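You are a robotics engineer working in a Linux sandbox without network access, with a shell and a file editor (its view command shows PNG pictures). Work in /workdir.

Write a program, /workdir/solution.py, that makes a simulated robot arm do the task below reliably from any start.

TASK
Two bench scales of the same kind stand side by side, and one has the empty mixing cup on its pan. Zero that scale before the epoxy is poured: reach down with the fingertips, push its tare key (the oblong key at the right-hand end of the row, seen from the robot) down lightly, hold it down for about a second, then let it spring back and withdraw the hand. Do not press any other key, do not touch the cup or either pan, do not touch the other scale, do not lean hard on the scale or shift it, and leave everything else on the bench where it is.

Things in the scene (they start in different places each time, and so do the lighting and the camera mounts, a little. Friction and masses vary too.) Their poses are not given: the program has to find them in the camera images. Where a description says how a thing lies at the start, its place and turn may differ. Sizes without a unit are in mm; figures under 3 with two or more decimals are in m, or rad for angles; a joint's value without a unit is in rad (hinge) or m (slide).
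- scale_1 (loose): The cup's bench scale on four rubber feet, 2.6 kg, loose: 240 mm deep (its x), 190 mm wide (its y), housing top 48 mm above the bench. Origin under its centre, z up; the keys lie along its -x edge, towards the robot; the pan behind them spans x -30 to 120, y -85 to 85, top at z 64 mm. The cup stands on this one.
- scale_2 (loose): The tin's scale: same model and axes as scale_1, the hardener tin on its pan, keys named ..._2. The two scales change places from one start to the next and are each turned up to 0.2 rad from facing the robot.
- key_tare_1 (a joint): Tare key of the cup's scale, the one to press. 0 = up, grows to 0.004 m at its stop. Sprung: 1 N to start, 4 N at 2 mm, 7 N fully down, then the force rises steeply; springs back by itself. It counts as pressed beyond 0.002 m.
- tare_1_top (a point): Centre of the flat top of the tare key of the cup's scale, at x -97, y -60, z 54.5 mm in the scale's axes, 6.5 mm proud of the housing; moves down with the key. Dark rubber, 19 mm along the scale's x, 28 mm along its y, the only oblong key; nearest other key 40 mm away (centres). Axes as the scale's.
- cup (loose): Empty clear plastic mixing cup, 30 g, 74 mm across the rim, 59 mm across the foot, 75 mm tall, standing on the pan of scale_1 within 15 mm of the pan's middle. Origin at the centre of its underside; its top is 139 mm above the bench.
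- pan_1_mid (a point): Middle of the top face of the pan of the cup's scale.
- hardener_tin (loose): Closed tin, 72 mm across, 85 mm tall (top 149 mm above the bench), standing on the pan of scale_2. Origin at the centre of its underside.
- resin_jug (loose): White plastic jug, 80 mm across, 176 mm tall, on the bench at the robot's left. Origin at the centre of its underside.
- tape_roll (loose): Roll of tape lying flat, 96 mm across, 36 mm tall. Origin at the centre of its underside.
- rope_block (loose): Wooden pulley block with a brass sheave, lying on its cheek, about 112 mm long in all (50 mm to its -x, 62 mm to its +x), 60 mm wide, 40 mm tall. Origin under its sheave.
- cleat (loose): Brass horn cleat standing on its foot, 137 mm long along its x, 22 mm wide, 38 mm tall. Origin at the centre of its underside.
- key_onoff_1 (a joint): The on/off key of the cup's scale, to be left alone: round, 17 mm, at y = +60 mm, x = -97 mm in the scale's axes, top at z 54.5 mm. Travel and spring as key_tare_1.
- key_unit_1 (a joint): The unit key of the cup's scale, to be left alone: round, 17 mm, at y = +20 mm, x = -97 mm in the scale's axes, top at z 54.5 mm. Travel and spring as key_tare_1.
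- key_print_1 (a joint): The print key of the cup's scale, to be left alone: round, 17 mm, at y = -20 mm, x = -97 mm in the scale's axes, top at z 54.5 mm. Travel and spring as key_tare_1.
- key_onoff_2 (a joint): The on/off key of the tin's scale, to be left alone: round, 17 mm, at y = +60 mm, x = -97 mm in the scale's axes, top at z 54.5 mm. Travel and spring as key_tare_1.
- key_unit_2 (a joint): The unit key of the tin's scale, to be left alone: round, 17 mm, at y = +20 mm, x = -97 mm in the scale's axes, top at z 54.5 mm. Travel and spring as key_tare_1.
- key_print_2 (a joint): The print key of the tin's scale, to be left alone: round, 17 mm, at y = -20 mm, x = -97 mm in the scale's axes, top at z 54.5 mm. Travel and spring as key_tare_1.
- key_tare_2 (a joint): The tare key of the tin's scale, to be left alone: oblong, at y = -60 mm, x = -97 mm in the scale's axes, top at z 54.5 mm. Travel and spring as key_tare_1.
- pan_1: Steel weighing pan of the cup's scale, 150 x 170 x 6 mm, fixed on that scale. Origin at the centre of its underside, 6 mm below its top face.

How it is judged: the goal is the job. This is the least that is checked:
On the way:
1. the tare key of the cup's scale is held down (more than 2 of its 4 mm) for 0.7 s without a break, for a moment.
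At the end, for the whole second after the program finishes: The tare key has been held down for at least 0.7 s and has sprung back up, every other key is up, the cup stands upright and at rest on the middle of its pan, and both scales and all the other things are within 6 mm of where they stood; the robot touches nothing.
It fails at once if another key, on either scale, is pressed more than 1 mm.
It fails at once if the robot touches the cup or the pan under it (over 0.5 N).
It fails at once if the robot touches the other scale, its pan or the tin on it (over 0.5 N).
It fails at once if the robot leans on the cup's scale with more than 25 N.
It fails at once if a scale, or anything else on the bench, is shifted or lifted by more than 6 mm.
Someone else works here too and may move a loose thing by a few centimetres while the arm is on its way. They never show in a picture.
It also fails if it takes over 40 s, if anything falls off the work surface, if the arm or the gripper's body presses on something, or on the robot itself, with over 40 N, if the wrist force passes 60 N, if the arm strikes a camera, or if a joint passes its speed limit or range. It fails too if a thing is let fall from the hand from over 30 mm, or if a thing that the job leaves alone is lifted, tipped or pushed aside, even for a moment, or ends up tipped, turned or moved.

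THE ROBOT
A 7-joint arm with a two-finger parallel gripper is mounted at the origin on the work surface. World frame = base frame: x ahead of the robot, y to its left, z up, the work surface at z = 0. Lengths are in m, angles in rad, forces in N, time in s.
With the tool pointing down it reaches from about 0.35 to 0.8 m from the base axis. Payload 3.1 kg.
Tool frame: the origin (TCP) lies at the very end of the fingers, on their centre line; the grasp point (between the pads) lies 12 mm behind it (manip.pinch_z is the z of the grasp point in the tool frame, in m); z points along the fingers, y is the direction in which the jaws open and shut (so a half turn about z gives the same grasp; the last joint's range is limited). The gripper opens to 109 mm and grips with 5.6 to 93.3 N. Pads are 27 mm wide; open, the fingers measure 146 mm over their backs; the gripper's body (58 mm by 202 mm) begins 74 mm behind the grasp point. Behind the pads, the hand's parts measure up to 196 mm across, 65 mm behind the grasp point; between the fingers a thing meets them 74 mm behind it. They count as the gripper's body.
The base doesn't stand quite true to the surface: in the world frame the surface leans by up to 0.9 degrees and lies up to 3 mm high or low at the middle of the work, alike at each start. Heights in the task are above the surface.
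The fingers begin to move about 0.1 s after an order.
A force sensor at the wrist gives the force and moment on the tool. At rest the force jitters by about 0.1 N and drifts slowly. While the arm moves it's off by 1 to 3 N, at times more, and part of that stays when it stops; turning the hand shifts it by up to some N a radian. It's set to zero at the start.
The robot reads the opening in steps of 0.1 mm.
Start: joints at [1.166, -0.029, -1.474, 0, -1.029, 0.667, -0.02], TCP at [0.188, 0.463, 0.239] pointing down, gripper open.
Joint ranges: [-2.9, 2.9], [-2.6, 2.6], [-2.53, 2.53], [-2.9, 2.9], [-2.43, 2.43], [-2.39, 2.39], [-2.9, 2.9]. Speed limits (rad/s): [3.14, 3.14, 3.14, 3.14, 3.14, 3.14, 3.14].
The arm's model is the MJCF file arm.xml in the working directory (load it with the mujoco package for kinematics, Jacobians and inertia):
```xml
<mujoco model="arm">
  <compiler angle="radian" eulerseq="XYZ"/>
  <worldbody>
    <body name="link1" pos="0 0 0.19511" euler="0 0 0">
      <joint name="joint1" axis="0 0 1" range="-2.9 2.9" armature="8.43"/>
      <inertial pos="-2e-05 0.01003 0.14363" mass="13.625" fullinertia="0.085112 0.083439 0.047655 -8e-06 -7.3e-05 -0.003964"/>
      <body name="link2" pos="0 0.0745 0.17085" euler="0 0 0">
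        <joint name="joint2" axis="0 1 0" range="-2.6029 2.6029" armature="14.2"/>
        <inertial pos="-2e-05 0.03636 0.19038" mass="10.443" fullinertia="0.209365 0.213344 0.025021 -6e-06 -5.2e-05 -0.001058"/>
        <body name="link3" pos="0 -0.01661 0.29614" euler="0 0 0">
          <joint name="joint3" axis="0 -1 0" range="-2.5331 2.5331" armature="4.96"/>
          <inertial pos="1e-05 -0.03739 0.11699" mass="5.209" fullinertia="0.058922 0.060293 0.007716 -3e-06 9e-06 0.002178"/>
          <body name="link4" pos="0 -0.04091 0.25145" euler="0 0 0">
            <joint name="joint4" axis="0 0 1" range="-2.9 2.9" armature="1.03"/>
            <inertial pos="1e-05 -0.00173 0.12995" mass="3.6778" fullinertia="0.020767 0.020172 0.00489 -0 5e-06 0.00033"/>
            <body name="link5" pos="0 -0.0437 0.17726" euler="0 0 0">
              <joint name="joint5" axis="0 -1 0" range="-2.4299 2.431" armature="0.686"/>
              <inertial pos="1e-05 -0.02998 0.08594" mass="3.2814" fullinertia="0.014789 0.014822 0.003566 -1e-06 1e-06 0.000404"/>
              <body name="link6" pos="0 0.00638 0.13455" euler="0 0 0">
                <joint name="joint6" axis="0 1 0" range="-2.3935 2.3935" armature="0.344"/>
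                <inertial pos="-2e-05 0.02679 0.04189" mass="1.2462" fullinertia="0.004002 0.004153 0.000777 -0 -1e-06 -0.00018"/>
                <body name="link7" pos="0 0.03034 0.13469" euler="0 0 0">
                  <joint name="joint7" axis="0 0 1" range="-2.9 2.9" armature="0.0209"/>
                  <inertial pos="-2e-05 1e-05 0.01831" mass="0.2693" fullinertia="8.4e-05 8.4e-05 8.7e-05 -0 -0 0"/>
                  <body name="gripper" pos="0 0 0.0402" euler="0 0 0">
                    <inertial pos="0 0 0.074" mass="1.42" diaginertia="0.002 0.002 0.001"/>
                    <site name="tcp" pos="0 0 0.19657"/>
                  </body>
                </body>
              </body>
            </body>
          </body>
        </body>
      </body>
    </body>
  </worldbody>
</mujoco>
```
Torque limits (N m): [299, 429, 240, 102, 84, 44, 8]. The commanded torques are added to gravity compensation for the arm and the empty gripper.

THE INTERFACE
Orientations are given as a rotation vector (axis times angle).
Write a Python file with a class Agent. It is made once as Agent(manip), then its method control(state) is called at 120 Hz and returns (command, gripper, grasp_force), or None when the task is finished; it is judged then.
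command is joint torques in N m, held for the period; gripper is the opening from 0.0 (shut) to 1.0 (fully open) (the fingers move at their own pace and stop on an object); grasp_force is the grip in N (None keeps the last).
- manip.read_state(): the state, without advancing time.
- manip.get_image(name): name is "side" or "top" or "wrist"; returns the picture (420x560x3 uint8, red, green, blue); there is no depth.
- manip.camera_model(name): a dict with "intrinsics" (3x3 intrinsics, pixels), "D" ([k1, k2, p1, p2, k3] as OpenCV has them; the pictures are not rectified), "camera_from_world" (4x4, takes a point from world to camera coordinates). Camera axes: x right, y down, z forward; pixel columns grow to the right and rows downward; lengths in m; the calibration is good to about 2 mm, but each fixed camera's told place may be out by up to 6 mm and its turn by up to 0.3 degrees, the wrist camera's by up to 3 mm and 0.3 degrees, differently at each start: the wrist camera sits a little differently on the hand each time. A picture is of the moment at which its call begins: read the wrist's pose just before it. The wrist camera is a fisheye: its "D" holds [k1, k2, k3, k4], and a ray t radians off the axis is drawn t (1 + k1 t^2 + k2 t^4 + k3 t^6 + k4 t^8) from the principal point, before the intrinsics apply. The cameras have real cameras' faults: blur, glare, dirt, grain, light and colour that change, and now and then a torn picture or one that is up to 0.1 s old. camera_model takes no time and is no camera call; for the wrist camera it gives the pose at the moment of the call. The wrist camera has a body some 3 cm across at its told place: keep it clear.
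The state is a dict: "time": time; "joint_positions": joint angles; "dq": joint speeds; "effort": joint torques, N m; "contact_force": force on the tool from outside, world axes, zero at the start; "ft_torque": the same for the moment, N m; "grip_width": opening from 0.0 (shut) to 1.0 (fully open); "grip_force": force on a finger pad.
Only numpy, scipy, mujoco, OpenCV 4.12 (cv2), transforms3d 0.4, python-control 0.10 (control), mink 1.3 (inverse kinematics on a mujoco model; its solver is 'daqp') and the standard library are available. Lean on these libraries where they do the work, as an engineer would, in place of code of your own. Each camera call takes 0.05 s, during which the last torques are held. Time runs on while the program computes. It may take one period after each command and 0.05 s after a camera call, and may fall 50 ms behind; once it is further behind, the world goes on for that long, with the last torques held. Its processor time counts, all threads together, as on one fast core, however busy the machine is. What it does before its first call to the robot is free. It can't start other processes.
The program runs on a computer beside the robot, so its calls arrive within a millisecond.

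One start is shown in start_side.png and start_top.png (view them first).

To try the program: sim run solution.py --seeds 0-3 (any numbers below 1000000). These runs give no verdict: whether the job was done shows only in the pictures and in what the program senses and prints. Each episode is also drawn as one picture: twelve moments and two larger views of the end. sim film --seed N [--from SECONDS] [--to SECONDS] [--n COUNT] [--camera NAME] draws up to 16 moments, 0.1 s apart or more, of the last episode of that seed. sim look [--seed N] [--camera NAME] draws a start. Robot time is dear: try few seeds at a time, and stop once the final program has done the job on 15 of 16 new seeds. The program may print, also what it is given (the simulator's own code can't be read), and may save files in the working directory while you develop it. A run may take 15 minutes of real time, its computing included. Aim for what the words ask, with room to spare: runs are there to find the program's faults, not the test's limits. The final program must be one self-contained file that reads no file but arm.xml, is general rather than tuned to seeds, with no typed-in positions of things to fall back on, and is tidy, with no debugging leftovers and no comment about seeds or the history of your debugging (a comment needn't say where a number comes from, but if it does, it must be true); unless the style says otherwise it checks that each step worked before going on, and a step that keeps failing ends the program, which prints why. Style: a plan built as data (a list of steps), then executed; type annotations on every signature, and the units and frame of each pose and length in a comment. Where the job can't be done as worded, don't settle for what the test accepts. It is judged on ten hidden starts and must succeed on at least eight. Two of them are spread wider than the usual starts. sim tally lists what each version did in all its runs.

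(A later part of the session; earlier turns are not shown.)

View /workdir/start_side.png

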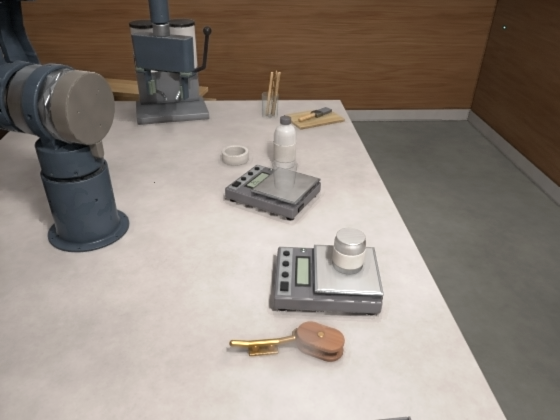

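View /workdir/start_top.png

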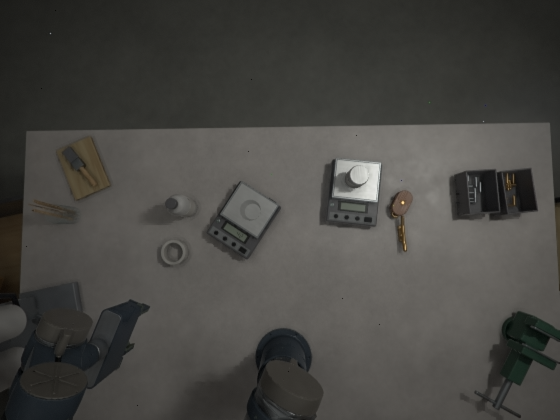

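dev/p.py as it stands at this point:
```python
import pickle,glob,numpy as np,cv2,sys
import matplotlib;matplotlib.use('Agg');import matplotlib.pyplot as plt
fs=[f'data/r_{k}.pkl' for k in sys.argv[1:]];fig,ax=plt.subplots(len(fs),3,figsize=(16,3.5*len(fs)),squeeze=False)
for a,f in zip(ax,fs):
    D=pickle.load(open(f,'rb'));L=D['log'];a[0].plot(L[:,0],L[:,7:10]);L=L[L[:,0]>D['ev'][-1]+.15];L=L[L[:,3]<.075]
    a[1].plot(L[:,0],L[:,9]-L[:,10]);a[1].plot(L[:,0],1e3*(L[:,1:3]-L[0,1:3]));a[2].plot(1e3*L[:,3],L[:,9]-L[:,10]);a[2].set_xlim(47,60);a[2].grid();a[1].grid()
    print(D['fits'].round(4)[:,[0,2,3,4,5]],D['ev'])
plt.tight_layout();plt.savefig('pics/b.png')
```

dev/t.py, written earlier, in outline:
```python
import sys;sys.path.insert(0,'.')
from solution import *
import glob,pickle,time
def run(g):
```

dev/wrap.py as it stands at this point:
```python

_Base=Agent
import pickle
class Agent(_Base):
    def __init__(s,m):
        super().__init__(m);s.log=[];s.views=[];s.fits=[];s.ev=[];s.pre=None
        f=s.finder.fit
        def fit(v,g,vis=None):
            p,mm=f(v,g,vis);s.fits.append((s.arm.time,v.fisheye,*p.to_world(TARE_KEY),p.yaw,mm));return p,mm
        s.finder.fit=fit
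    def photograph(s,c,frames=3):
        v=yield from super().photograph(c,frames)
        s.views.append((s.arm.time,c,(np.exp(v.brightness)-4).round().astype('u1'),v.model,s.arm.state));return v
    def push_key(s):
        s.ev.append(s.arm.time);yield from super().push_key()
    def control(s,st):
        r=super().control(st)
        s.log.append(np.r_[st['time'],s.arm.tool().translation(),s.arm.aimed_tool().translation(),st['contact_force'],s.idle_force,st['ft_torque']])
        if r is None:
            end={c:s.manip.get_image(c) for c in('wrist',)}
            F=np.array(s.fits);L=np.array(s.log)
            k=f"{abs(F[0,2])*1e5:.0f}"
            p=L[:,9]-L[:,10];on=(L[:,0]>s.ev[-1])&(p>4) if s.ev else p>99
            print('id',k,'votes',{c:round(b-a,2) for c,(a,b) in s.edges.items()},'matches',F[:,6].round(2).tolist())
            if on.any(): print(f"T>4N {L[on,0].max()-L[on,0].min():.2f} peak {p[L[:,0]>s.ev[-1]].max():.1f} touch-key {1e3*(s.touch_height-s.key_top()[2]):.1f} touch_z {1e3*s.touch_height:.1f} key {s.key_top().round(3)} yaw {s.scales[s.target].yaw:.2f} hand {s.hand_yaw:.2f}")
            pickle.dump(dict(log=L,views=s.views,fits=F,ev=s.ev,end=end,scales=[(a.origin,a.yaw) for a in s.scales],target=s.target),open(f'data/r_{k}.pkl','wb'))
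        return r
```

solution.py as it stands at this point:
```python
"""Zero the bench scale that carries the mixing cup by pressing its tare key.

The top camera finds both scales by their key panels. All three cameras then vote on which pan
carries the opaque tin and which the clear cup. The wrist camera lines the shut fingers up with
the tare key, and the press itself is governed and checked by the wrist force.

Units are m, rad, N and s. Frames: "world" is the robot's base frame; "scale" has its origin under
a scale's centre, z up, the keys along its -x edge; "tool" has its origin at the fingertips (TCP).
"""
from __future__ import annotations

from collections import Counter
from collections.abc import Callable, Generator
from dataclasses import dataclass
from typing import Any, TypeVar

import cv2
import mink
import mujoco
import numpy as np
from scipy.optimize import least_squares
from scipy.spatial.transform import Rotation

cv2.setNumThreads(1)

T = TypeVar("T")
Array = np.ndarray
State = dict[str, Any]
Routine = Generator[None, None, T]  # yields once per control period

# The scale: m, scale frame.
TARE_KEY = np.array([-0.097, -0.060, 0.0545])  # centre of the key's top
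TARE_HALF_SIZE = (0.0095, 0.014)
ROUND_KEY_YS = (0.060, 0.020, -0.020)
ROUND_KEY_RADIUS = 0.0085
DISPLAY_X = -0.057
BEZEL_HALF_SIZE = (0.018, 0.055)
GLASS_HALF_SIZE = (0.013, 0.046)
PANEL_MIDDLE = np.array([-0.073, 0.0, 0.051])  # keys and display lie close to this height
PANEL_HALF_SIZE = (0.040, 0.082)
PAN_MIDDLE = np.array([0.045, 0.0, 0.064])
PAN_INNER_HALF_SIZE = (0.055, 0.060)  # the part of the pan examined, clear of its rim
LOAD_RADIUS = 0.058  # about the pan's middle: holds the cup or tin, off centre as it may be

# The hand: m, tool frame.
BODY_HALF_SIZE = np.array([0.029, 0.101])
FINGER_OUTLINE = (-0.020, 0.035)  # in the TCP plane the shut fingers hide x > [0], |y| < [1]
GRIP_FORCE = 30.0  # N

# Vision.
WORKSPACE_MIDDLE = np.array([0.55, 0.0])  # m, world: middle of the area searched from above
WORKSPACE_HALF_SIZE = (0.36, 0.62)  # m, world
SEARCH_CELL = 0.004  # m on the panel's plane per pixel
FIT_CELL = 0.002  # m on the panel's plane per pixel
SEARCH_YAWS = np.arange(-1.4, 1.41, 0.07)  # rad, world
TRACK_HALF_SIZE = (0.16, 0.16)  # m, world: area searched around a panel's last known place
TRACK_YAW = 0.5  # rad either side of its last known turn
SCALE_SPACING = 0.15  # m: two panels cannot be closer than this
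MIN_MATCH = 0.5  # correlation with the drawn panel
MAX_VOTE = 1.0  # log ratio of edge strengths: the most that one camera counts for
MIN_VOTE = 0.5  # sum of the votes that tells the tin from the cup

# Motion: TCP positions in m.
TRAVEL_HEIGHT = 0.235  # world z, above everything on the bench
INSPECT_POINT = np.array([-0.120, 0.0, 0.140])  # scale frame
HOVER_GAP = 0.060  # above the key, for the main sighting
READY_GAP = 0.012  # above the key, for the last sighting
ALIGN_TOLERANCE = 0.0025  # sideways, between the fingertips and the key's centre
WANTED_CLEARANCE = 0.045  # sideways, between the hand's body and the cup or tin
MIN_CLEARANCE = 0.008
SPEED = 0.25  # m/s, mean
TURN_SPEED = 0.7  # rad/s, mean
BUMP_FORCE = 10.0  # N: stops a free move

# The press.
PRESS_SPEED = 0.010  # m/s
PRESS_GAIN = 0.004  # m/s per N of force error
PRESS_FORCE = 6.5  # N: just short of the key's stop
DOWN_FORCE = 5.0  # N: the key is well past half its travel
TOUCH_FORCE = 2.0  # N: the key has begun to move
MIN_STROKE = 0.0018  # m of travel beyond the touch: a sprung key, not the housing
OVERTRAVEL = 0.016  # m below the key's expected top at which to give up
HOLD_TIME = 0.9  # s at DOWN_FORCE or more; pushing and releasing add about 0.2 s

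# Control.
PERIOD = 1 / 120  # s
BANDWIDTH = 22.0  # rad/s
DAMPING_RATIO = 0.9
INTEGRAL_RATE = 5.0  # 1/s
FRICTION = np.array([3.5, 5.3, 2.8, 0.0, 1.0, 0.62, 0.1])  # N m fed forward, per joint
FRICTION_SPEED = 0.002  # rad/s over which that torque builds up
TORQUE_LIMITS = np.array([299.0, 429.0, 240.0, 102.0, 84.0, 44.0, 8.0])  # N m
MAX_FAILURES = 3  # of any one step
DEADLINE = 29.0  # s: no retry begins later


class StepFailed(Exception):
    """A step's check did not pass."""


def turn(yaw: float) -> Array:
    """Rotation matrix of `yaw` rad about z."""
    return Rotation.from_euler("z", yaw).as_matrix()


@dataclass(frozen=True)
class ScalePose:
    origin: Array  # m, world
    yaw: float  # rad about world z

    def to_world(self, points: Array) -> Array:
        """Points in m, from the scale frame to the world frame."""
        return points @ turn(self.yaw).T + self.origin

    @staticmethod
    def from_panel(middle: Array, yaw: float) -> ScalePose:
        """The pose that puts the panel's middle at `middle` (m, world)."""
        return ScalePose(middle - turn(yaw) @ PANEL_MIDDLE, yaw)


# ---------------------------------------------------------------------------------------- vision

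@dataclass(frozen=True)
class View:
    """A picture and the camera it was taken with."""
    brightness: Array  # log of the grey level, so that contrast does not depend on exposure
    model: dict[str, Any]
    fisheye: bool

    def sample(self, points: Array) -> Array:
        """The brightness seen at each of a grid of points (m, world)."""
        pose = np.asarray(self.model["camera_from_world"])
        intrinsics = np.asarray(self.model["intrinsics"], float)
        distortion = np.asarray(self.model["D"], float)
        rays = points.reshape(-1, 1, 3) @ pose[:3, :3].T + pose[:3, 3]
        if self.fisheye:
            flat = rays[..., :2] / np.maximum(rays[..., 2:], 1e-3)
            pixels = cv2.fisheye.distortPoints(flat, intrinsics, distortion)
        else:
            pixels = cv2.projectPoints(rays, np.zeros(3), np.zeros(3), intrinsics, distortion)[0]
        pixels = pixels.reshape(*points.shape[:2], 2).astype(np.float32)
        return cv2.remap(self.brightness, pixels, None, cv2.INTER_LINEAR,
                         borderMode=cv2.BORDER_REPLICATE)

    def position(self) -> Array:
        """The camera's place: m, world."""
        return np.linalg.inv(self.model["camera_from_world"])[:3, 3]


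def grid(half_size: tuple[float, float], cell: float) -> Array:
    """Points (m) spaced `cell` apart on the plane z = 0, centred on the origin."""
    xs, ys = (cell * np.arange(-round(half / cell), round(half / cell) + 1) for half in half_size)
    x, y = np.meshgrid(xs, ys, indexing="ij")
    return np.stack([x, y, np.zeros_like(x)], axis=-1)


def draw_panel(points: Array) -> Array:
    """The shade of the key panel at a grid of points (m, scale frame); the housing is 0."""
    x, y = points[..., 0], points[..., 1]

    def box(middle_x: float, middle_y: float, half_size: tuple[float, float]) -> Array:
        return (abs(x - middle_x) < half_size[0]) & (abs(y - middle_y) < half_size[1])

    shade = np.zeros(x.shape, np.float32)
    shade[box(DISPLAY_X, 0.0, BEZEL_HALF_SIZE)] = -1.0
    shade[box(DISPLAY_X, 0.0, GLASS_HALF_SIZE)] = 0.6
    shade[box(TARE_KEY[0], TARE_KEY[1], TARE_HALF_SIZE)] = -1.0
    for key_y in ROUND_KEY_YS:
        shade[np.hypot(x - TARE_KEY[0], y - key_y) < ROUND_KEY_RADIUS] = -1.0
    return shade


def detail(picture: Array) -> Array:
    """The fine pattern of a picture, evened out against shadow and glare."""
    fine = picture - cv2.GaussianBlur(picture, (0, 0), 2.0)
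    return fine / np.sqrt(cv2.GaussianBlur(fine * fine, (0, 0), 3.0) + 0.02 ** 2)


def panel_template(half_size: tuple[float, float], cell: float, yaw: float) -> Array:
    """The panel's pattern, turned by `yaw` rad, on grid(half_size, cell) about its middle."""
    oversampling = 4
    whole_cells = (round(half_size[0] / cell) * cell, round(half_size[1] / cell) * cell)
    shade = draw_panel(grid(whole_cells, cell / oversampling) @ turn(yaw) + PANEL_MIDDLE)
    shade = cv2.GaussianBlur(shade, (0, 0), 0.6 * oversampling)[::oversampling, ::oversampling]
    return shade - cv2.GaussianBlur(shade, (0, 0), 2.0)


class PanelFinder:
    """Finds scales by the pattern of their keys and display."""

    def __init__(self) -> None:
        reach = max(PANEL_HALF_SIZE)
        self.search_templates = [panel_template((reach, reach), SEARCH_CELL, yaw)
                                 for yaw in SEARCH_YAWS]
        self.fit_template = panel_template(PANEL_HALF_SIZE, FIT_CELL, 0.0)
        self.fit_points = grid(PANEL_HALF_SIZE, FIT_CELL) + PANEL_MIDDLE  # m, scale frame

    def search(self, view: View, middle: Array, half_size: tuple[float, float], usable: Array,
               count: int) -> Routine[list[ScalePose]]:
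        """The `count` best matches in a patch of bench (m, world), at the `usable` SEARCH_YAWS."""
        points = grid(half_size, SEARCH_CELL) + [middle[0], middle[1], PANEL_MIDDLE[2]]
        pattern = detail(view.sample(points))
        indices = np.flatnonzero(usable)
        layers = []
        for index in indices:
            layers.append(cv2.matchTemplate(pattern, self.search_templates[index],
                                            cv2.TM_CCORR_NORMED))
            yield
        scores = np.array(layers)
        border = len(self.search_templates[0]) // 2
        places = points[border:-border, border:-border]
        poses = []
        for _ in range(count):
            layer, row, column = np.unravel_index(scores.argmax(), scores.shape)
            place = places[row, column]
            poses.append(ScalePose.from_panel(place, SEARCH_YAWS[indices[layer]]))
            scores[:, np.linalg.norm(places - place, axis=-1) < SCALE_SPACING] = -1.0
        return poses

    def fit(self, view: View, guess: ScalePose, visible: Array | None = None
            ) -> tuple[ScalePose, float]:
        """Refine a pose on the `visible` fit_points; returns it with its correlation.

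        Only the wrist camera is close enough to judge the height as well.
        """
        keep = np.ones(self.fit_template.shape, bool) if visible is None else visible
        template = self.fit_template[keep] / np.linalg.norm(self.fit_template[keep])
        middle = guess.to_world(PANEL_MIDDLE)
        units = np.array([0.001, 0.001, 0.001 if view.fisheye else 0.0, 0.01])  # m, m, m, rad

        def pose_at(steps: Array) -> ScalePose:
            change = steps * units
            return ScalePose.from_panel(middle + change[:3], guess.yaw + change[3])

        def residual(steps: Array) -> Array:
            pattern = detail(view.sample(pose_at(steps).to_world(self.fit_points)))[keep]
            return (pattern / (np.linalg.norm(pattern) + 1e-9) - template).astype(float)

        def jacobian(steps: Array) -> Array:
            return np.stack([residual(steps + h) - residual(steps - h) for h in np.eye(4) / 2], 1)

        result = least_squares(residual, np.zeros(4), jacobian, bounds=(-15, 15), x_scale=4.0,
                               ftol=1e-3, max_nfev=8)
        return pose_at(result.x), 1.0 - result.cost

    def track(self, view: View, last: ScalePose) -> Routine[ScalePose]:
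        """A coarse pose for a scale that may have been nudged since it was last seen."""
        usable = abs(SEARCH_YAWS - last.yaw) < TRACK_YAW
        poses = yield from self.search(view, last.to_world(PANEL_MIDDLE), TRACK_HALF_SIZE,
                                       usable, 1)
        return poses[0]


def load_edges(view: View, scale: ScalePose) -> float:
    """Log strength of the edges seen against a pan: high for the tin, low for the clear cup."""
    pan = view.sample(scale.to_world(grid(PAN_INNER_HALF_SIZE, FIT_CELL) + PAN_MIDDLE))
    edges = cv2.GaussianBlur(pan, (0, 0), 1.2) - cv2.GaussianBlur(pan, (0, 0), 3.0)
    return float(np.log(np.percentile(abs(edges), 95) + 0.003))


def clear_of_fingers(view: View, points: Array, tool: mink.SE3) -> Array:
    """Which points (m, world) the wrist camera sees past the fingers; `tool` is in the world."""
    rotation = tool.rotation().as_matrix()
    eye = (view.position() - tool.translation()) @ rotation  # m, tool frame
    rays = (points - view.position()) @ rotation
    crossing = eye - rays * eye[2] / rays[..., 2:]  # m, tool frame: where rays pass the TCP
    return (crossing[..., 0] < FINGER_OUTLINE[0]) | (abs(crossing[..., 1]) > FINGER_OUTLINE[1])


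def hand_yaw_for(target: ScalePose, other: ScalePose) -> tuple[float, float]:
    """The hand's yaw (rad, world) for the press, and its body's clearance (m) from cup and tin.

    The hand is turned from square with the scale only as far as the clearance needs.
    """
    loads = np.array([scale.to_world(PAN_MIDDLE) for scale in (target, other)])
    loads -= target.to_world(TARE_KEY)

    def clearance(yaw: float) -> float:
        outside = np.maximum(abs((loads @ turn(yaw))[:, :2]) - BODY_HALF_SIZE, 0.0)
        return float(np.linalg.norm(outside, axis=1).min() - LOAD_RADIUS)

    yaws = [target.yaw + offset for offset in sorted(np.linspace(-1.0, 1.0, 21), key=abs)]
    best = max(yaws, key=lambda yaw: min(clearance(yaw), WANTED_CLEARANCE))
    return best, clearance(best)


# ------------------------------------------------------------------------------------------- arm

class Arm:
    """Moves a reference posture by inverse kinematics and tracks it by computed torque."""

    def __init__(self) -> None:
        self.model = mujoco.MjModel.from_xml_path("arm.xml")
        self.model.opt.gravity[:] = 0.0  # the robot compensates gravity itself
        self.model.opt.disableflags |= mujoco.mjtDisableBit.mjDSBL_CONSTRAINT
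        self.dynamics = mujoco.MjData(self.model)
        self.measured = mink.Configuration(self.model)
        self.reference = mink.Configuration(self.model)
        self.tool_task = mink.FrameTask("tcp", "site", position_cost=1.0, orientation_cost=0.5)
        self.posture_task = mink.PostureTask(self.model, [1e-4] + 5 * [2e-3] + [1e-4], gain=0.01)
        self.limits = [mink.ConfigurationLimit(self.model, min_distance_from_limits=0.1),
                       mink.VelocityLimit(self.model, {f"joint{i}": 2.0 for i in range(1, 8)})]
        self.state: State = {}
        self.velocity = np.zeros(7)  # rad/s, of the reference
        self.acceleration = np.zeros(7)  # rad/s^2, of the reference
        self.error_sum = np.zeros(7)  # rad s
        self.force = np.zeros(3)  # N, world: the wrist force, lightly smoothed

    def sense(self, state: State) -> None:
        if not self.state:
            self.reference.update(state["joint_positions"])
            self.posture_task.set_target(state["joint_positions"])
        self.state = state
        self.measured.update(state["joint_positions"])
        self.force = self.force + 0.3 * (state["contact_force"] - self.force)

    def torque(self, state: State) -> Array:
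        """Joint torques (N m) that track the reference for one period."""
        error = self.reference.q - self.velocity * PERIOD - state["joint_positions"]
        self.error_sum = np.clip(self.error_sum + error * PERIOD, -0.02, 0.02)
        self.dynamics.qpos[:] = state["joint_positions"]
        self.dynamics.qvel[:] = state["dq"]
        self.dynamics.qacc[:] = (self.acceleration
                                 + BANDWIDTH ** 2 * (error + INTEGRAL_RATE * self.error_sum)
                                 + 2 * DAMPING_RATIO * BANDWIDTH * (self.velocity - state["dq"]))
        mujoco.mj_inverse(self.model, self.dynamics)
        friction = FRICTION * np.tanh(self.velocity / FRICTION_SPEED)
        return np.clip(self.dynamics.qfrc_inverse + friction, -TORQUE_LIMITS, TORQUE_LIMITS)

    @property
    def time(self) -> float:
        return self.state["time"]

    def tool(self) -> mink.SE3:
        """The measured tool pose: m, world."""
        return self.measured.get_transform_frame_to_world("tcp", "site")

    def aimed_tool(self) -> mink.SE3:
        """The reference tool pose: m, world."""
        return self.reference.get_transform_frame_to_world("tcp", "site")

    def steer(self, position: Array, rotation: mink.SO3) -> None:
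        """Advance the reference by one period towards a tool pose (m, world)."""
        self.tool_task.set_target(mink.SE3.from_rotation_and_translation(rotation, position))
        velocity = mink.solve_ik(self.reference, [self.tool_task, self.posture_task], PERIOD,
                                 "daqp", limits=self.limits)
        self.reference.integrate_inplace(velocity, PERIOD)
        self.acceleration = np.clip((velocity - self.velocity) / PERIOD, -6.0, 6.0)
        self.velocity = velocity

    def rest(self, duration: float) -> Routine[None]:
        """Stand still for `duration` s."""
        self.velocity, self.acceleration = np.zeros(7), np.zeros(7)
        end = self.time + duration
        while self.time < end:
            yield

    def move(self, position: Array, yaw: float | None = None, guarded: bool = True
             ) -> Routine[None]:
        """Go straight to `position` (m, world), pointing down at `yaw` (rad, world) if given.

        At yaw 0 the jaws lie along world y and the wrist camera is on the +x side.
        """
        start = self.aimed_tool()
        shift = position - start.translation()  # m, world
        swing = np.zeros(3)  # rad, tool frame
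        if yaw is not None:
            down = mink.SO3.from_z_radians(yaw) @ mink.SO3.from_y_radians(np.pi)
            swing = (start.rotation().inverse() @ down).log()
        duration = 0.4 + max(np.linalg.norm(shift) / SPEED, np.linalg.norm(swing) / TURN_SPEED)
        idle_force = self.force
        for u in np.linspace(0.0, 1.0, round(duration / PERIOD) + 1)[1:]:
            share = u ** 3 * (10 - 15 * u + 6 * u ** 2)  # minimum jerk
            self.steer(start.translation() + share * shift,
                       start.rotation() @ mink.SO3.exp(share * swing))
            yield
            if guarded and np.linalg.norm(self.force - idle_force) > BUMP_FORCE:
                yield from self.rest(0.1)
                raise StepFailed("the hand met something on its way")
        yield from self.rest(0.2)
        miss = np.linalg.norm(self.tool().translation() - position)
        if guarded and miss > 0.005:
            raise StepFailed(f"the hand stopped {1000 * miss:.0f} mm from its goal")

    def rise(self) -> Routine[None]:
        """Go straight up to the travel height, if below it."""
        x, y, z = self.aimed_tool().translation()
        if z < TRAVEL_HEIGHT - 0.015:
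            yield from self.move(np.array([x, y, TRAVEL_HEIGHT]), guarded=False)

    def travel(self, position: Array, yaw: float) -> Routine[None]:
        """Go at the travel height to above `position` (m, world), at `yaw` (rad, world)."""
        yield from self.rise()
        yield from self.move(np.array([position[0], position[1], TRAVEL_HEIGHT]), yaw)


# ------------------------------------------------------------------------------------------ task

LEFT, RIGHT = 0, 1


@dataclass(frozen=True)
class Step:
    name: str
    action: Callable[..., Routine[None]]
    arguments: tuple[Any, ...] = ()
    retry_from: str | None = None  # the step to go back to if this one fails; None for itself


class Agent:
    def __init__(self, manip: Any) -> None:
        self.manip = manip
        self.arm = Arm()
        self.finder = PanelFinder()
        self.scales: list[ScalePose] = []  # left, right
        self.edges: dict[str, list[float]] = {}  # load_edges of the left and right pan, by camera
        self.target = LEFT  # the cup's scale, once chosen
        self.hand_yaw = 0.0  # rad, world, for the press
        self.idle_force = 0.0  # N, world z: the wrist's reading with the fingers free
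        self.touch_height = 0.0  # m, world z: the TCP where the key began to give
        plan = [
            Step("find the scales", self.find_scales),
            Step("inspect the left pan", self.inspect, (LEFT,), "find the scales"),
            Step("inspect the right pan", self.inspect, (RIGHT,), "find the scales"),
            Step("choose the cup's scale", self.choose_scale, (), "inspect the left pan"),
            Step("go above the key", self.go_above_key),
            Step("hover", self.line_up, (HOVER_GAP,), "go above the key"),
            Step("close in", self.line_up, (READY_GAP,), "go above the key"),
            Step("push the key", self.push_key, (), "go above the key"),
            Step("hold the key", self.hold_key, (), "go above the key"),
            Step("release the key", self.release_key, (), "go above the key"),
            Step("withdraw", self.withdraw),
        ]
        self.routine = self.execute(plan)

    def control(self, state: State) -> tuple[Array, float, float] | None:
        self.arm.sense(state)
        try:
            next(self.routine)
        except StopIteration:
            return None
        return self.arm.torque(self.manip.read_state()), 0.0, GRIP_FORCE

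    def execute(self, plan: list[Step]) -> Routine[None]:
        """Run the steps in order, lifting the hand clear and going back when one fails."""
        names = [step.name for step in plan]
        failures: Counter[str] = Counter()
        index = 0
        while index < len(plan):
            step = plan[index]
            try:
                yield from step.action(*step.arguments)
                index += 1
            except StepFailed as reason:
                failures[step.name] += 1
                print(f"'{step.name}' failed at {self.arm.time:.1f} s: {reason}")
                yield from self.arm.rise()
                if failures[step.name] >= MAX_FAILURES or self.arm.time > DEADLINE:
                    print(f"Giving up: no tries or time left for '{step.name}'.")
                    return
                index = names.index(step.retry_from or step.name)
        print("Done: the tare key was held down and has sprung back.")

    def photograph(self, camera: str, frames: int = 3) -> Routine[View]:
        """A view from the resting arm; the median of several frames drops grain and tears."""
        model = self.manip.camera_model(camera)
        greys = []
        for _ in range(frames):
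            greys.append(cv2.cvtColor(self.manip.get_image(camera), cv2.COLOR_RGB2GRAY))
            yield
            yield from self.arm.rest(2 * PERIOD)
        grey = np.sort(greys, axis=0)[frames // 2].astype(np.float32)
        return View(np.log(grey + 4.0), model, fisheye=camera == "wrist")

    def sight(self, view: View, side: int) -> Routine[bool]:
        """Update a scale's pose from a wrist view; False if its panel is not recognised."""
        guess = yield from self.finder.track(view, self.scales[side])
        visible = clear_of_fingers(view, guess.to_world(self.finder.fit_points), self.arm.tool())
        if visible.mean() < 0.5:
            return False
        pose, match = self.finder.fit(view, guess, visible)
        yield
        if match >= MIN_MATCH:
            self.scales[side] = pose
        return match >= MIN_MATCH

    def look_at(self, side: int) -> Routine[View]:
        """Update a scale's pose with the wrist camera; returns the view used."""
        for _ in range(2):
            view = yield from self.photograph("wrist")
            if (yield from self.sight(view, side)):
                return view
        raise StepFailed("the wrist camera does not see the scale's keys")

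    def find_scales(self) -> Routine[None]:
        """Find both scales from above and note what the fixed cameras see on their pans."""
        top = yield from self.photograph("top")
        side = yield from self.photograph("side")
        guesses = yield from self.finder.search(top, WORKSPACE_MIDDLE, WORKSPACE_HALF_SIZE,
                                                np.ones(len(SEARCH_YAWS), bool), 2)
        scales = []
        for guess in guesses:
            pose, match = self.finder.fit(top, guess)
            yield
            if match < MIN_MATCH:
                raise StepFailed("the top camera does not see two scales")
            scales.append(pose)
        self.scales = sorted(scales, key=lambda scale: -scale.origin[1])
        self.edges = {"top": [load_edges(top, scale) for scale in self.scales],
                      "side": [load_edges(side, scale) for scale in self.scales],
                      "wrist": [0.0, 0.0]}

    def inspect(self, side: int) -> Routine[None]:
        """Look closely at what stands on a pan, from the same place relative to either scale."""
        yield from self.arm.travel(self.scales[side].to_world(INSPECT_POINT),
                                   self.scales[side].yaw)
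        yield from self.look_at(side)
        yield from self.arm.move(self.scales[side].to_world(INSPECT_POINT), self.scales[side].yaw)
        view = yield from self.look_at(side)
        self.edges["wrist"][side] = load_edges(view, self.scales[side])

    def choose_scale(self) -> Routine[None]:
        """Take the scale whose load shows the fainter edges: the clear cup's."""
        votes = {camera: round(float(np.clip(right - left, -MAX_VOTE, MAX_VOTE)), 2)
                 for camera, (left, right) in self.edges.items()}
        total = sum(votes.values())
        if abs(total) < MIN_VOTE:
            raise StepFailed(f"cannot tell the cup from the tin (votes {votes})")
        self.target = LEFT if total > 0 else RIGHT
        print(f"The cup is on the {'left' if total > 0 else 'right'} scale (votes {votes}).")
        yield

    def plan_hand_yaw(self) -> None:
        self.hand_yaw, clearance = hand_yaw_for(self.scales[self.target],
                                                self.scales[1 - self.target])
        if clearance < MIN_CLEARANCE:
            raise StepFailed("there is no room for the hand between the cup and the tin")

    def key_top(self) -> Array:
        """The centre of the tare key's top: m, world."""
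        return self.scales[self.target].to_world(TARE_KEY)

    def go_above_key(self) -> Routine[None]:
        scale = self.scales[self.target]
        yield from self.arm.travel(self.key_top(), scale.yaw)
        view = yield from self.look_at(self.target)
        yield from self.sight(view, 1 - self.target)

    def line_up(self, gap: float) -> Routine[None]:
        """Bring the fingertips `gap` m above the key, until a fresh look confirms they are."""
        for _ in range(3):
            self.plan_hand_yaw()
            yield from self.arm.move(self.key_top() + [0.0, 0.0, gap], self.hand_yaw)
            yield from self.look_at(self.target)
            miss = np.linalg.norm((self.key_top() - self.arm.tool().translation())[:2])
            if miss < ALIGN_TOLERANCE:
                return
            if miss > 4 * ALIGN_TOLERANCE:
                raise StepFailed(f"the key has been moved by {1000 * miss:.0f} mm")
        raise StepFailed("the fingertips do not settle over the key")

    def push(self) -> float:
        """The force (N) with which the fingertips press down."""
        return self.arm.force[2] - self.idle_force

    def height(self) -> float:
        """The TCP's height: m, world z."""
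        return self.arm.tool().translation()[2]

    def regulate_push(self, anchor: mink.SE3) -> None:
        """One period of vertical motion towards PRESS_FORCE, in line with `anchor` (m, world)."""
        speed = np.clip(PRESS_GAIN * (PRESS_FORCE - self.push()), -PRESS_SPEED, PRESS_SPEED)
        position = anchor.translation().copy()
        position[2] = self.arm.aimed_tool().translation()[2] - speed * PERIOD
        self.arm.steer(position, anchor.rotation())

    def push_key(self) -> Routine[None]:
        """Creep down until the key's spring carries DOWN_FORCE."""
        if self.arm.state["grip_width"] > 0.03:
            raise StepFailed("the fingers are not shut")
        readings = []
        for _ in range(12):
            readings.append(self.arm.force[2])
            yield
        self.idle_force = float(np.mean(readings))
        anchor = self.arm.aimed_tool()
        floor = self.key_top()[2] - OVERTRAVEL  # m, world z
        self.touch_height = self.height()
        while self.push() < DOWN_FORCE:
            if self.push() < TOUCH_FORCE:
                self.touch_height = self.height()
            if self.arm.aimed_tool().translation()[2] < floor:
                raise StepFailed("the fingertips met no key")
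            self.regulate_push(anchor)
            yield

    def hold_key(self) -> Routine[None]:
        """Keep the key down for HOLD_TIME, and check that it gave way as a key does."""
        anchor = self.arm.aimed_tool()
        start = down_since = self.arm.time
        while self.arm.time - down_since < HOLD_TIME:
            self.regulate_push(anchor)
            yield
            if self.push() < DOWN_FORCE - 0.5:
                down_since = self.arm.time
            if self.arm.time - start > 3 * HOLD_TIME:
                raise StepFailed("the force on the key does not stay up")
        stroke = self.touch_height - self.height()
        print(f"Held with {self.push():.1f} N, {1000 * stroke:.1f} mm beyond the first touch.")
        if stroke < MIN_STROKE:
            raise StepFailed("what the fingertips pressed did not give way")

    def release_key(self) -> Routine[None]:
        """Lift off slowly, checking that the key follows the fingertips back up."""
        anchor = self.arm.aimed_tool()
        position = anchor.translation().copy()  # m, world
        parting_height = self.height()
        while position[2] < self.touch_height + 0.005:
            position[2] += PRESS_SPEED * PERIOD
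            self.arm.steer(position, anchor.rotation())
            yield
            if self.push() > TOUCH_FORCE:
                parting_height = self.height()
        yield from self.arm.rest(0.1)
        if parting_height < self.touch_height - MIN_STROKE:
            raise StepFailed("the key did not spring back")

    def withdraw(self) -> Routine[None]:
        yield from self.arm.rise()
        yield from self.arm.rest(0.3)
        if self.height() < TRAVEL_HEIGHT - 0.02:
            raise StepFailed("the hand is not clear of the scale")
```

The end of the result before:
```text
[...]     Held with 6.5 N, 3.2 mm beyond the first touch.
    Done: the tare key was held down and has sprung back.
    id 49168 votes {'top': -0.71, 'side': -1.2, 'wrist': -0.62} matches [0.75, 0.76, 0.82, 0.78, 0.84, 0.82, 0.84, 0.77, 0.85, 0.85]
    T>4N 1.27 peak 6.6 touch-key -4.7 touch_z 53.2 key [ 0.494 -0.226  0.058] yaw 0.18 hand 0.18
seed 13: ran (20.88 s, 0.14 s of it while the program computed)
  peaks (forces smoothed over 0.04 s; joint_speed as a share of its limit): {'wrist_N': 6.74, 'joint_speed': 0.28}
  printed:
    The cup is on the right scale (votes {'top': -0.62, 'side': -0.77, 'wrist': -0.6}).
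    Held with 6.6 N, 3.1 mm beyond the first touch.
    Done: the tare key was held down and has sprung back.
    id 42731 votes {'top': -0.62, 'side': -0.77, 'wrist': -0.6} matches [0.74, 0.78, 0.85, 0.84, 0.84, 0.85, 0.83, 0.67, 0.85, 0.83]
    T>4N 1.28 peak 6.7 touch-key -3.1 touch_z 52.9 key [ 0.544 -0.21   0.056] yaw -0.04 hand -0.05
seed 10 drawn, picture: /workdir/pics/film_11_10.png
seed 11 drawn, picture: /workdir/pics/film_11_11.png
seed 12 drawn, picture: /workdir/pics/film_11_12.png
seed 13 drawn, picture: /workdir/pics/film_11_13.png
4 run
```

```bash
cd /workdir; python dev/p.py 55381 53187 49168 42731
```

View /workdir/pics/b.png

View /workdir/pics/film_11_11.png

```text
[[ 0.7917  0.5538 -0.2876  0.0545  0.2085]
 [ 0.85    0.4729  0.0922  0.0545 -0.1827]
 [ 3.7583  0.4742  0.0934  0.0553 -0.1746]
 [ 5.0833  0.4742  0.0931  0.0544 -0.1723]
 [ 8.5917  0.5544 -0.2885  0.0539  0.21  ]
 [ 9.9417  0.5545 -0.2886  0.0529  0.2103]
 [13.2083  0.4743  0.0926  0.0559 -0.1745]
 [13.3417  0.5553 -0.2831  0.0539  0.2119]
 [14.7667  0.4745  0.0923  0.0549 -0.1698]
 [15.9167  0.4745  0.0919  0.0548 -0.1722]] [15.925]
[[ 0.7917  0.5319  0.1041  0.0545 -0.5977]
 [ 0.8667  0.4413 -0.1594  0.0545 -0.3319]
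 [ 4.3667  0.5356  0.1049  0.0558 -0.5962]
 [ 5.7083  0.5356  0.1053  0.0548 -0.6022]
 [ 8.7833  0.4443 -0.1603  0.0544 -0.334 ]
 [10.1167  0.4447 -0.1598  0.0543 -0.3341]
 [12.9583  0.5355  0.1045  0.0548 -0.5987]
 [13.0833  0.4452 -0.1574  0.056  -0.3317]
 [14.5167  0.5359  0.1044  0.0548 -0.5965]
 [15.6583  0.5359  0.1046  0.0535 -0.5968]] [15.6667]
[[ 0.7917  0.4917 -0.22    0.0545  0.1715]
 [ 0.8     0.5165  0.0993  0.0545 -0.0755]
 [ 3.6417  0.5168  0.0963  0.0582 -0.0781]
 [ 4.9667  0.5165  0.0959  0.0567 -0.0766]
 [ 8.1833  0.4923 -0.2246  0.0587  0.174 ]
 [ 9.5083  0.492  -0.2247  0.0574  0.1672]
 [11.6917  0.4925 -0.2251  0.0573  0.1724]
 [11.825   0.5167  0.0915  0.0597 -0.0809]
 [13.2417  0.4932 -0.2256  0.0579  0.1763]
 [14.3833  0.4936 -0.226   0.0579  0.1786]] [14.3917]
[[ 0.8583  0.4273  0.0451  0.0545 -0.0487]
 [ 0.8667  0.5499 -0.2031  0.0545 -0.0451]
 [ 3.6583  0.4221  0.0381  0.0589 -0.043 ]
 [ 4.9833  0.4215  0.0387  0.0584 -0.0526]
 [ 7.9917  0.5442 -0.2092  0.0569 -0.0497]
 [ 9.3167  0.5436 -0.2087  0.0564 -0.0509]
 [11.5083  0.5441 -0.2096  0.0567 -0.0495]
 [11.6333  0.4244  0.034   0.0588 -0.0417]
 [13.0583  0.5441 -0.2094  0.0559 -0.0461]
 [14.2083  0.5441 -0.2095  0.0559 -0.0449]] [14.2167]
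```

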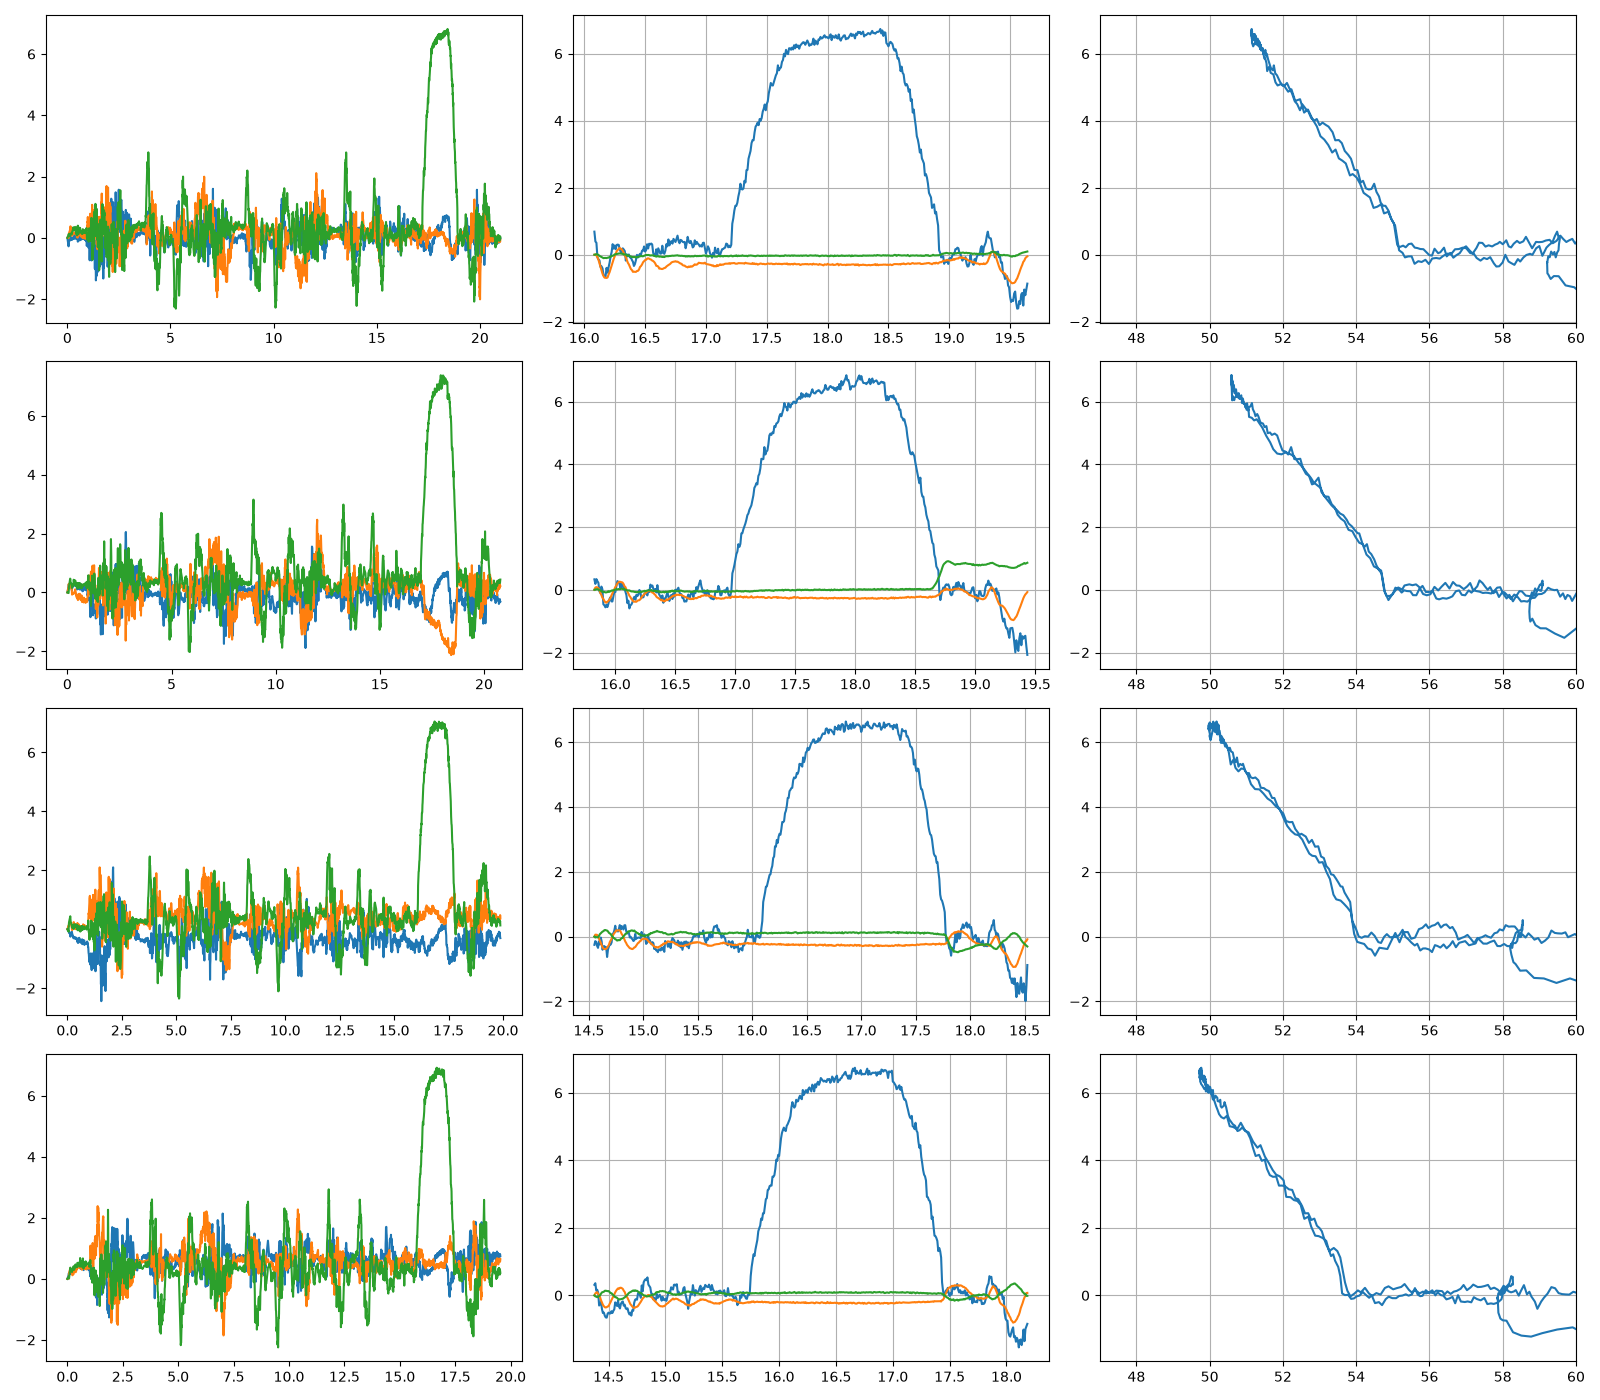

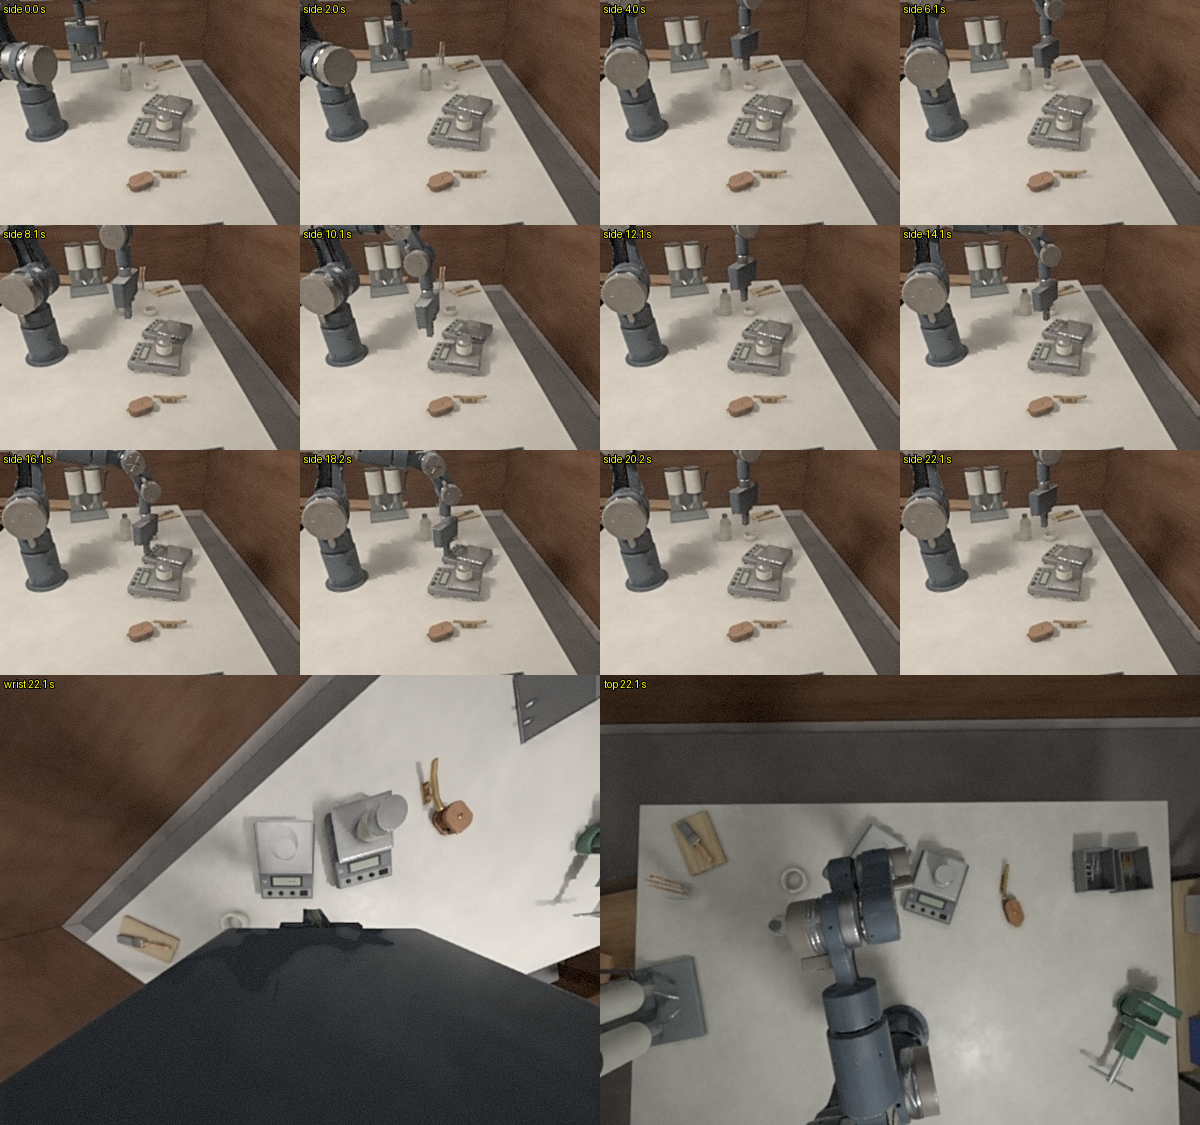

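```bash
cd /workdir; python - <<'E'
s=open('solution.py').read()
def r(a,b):
    global s
    assert s.count(a)==1,a
    s=s.replace(a,b)
r("READY_GAP = 0.012  # above the key, for the last sighting","READY_GAP = 0.025  # above the key, for the last sighting: the hand's body still clears the tin\nPOISE_GAP = 0.010  # above the key, where the press begins")
r("""        self.hand_yaw = 0.0  # rad, world, for the press
""","")
r("""            Step("push the key",""","""            Step("poise", self.poise, (), "go above the key"),
            Step("push the key",""")
a=s.index("    def plan_hand_yaw");b=s.index("    def key_top")
s=s[:a]+s[b:]
r("""            self.plan_hand_yaw()
            yield from self.arm.move(self.key_top() + [0.0, 0.0, gap], self.hand_yaw)
""","""            yield from self.arm.move(self.key_top() + [0.0, 0.0, gap], self.scales[self.target].yaw)
""")
r("""    def push(self) -> float:""",'''    def poise(self) -> Routine[None]:
        """Come to just above the key, turned so that the hand's body clears the cup and the tin."""
        yaw, clearance = hand_yaw_for(self.scales[self.target], self.scales[1 - self.target])
        if clearance < MIN_CLEARANCE:
            raise StepFailed("there is no room for the hand between the cup and the tin")
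        yield from self.arm.move(self.key_top() + [0.0, 0.0, POISE_GAP], yaw)

    def push(self) -> float:''')
r("""    def go_above_key(self) -> Routine[None]:
        scale = self.scales[self.target]
        yield from self.arm.travel(self.key_top(), scale.yaw)
""",'''    def go_above_key(self) -> Routine[None]:
        """Travel to the key and look again at both scales, in case either has been moved."""
        yield from self.arm.travel(self.key_top(), self.scales[self.target].yaw)
''')
open('solution.py','w').write(s)
E
sed -i 's/ hand {s.hand_yaw:.2f}//' dev/wrap.py
cat > dev/t2.py <<'E'
import sys;sys.path[:0]=['.','dev']
from t import *
rng=np.random.default_rng(0);arm=Arm();res=[]
for f in glob.glob('data/r_*'):
    D=pickle.load(open(f,'rb'));true=ScalePose(*D['scales'][D['target']])
    for t,c,im,mod,st in D['views'][-3:]:
        v=View(np.log(im.astype('f4')+4),mod,True);arm.sense(st)
        for _ in range(6):
            a=rng.uniform(0,7);d=rng.uniform(.02,.06)
            g=run(F.track(v,ScalePose(true.origin+[d*np.cos(a),d*np.sin(a),0],true.yaw+rng.uniform(-.2,.2))))
            p,m=F.fit(v,g,clear_of_fingers(v,g.to_world(F.fit_points),arm.tool()))
            res.append((np.linalg.norm((p.to_world(TARE_KEY)-true.to_world(TARE_KEY))[:2]),m))
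res=np.array(res);print(len(res),'max err',res[:,0].max(),'min match',res[:,1].min())
# clearance over random non-overlapping layouts
def rect(p): return ((p.origin[0]*1e3,p.origin[1]*1e3),(250,200),np.degrees(p.yaw))
o=[]
while len(o)<3000:
    A=ScalePose(np.array([rng.uniform(.46,.74),rng.uniform(.05,.25),0]),rng.uniform(-.8,.8));B=ScalePose(np.array([rng.uniform(.46,.74),rng.uniform(-.3,-.05),0]),rng.uniform(-.8,.8))
    if cv2.rotatedRectangleIntersection(rect(A),rect(B))[0]: continue
    for a,b in((A,B),(B,A)):
        y,c=hand_yaw_for(a,b);o.append((abs(y-a.yaw),c))
o=np.array(o);print('twisted',(o[:,0]>.01).mean(),'max',o[:,0].max(),'min clearance',o[:,1].min())
E
python dev/t2.py
cat > dev/inject.py <<'E'

_h=hand_yaw_for
def hand_yaw_for(a,b):
    y,c=_h(a,b);return y-.7,c
_B2=Agent
class Agent(_B2):
    done=False
    def line_up(s,gap):
        if gap==READY_GAP and not s.done:
            s.done=True;p=s.scales[s.target];s.scales[s.target]=ScalePose(p.origin+[.02,.035,0],p.yaw+.1)
        yield from super().line_up(gap)
E
cat solution.py dev/wrap.py dev/inject.py > dev/injected.py; sim run dev/injected.py --seeds 14
```

```text
126 max err 0.0015183393771163102 min match 0.752119141218331
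twisted 0.024333333333333332 max 1.0 min clearance 0.02928417958934413
seed 14: ran (28.37 s, 0.7 s of it while the program computed)
  peaks (forces smoothed over 0.04 s; joint_speed as a share of its limit): {'wrist_N': 6.97, 'joint_speed': 0.33}
  printed:
    The cup is on the right scale (votes {'top': -0.61, 'side': -1.0, 'wrist': -1.0}).
    'close in' failed at 15.3 s: the key has been moved by 39 mm
    Held with 6.6 N, 3.2 mm beyond the first touch.
    Done: the tare key was held down and has sprung back.
    id 50363 votes {'top': -0.61, 'side': -1.5, 'wrist': -1.3} matches [0.74, 0.71, 0.81, 0.77, 0.78, 0.75, 0.78, 0.72, 0.78, 0.68, 0.8, 0.68, 0.78, 0.74]
    T>4N 1.25 peak 6.7 touch-key -3.5 touch_z 52.9 key [ 0.46  -0.329  0.056] yaw 0.32
seed 14 drawn, picture: /workdir/pics/film_12_14.png
1 run
```

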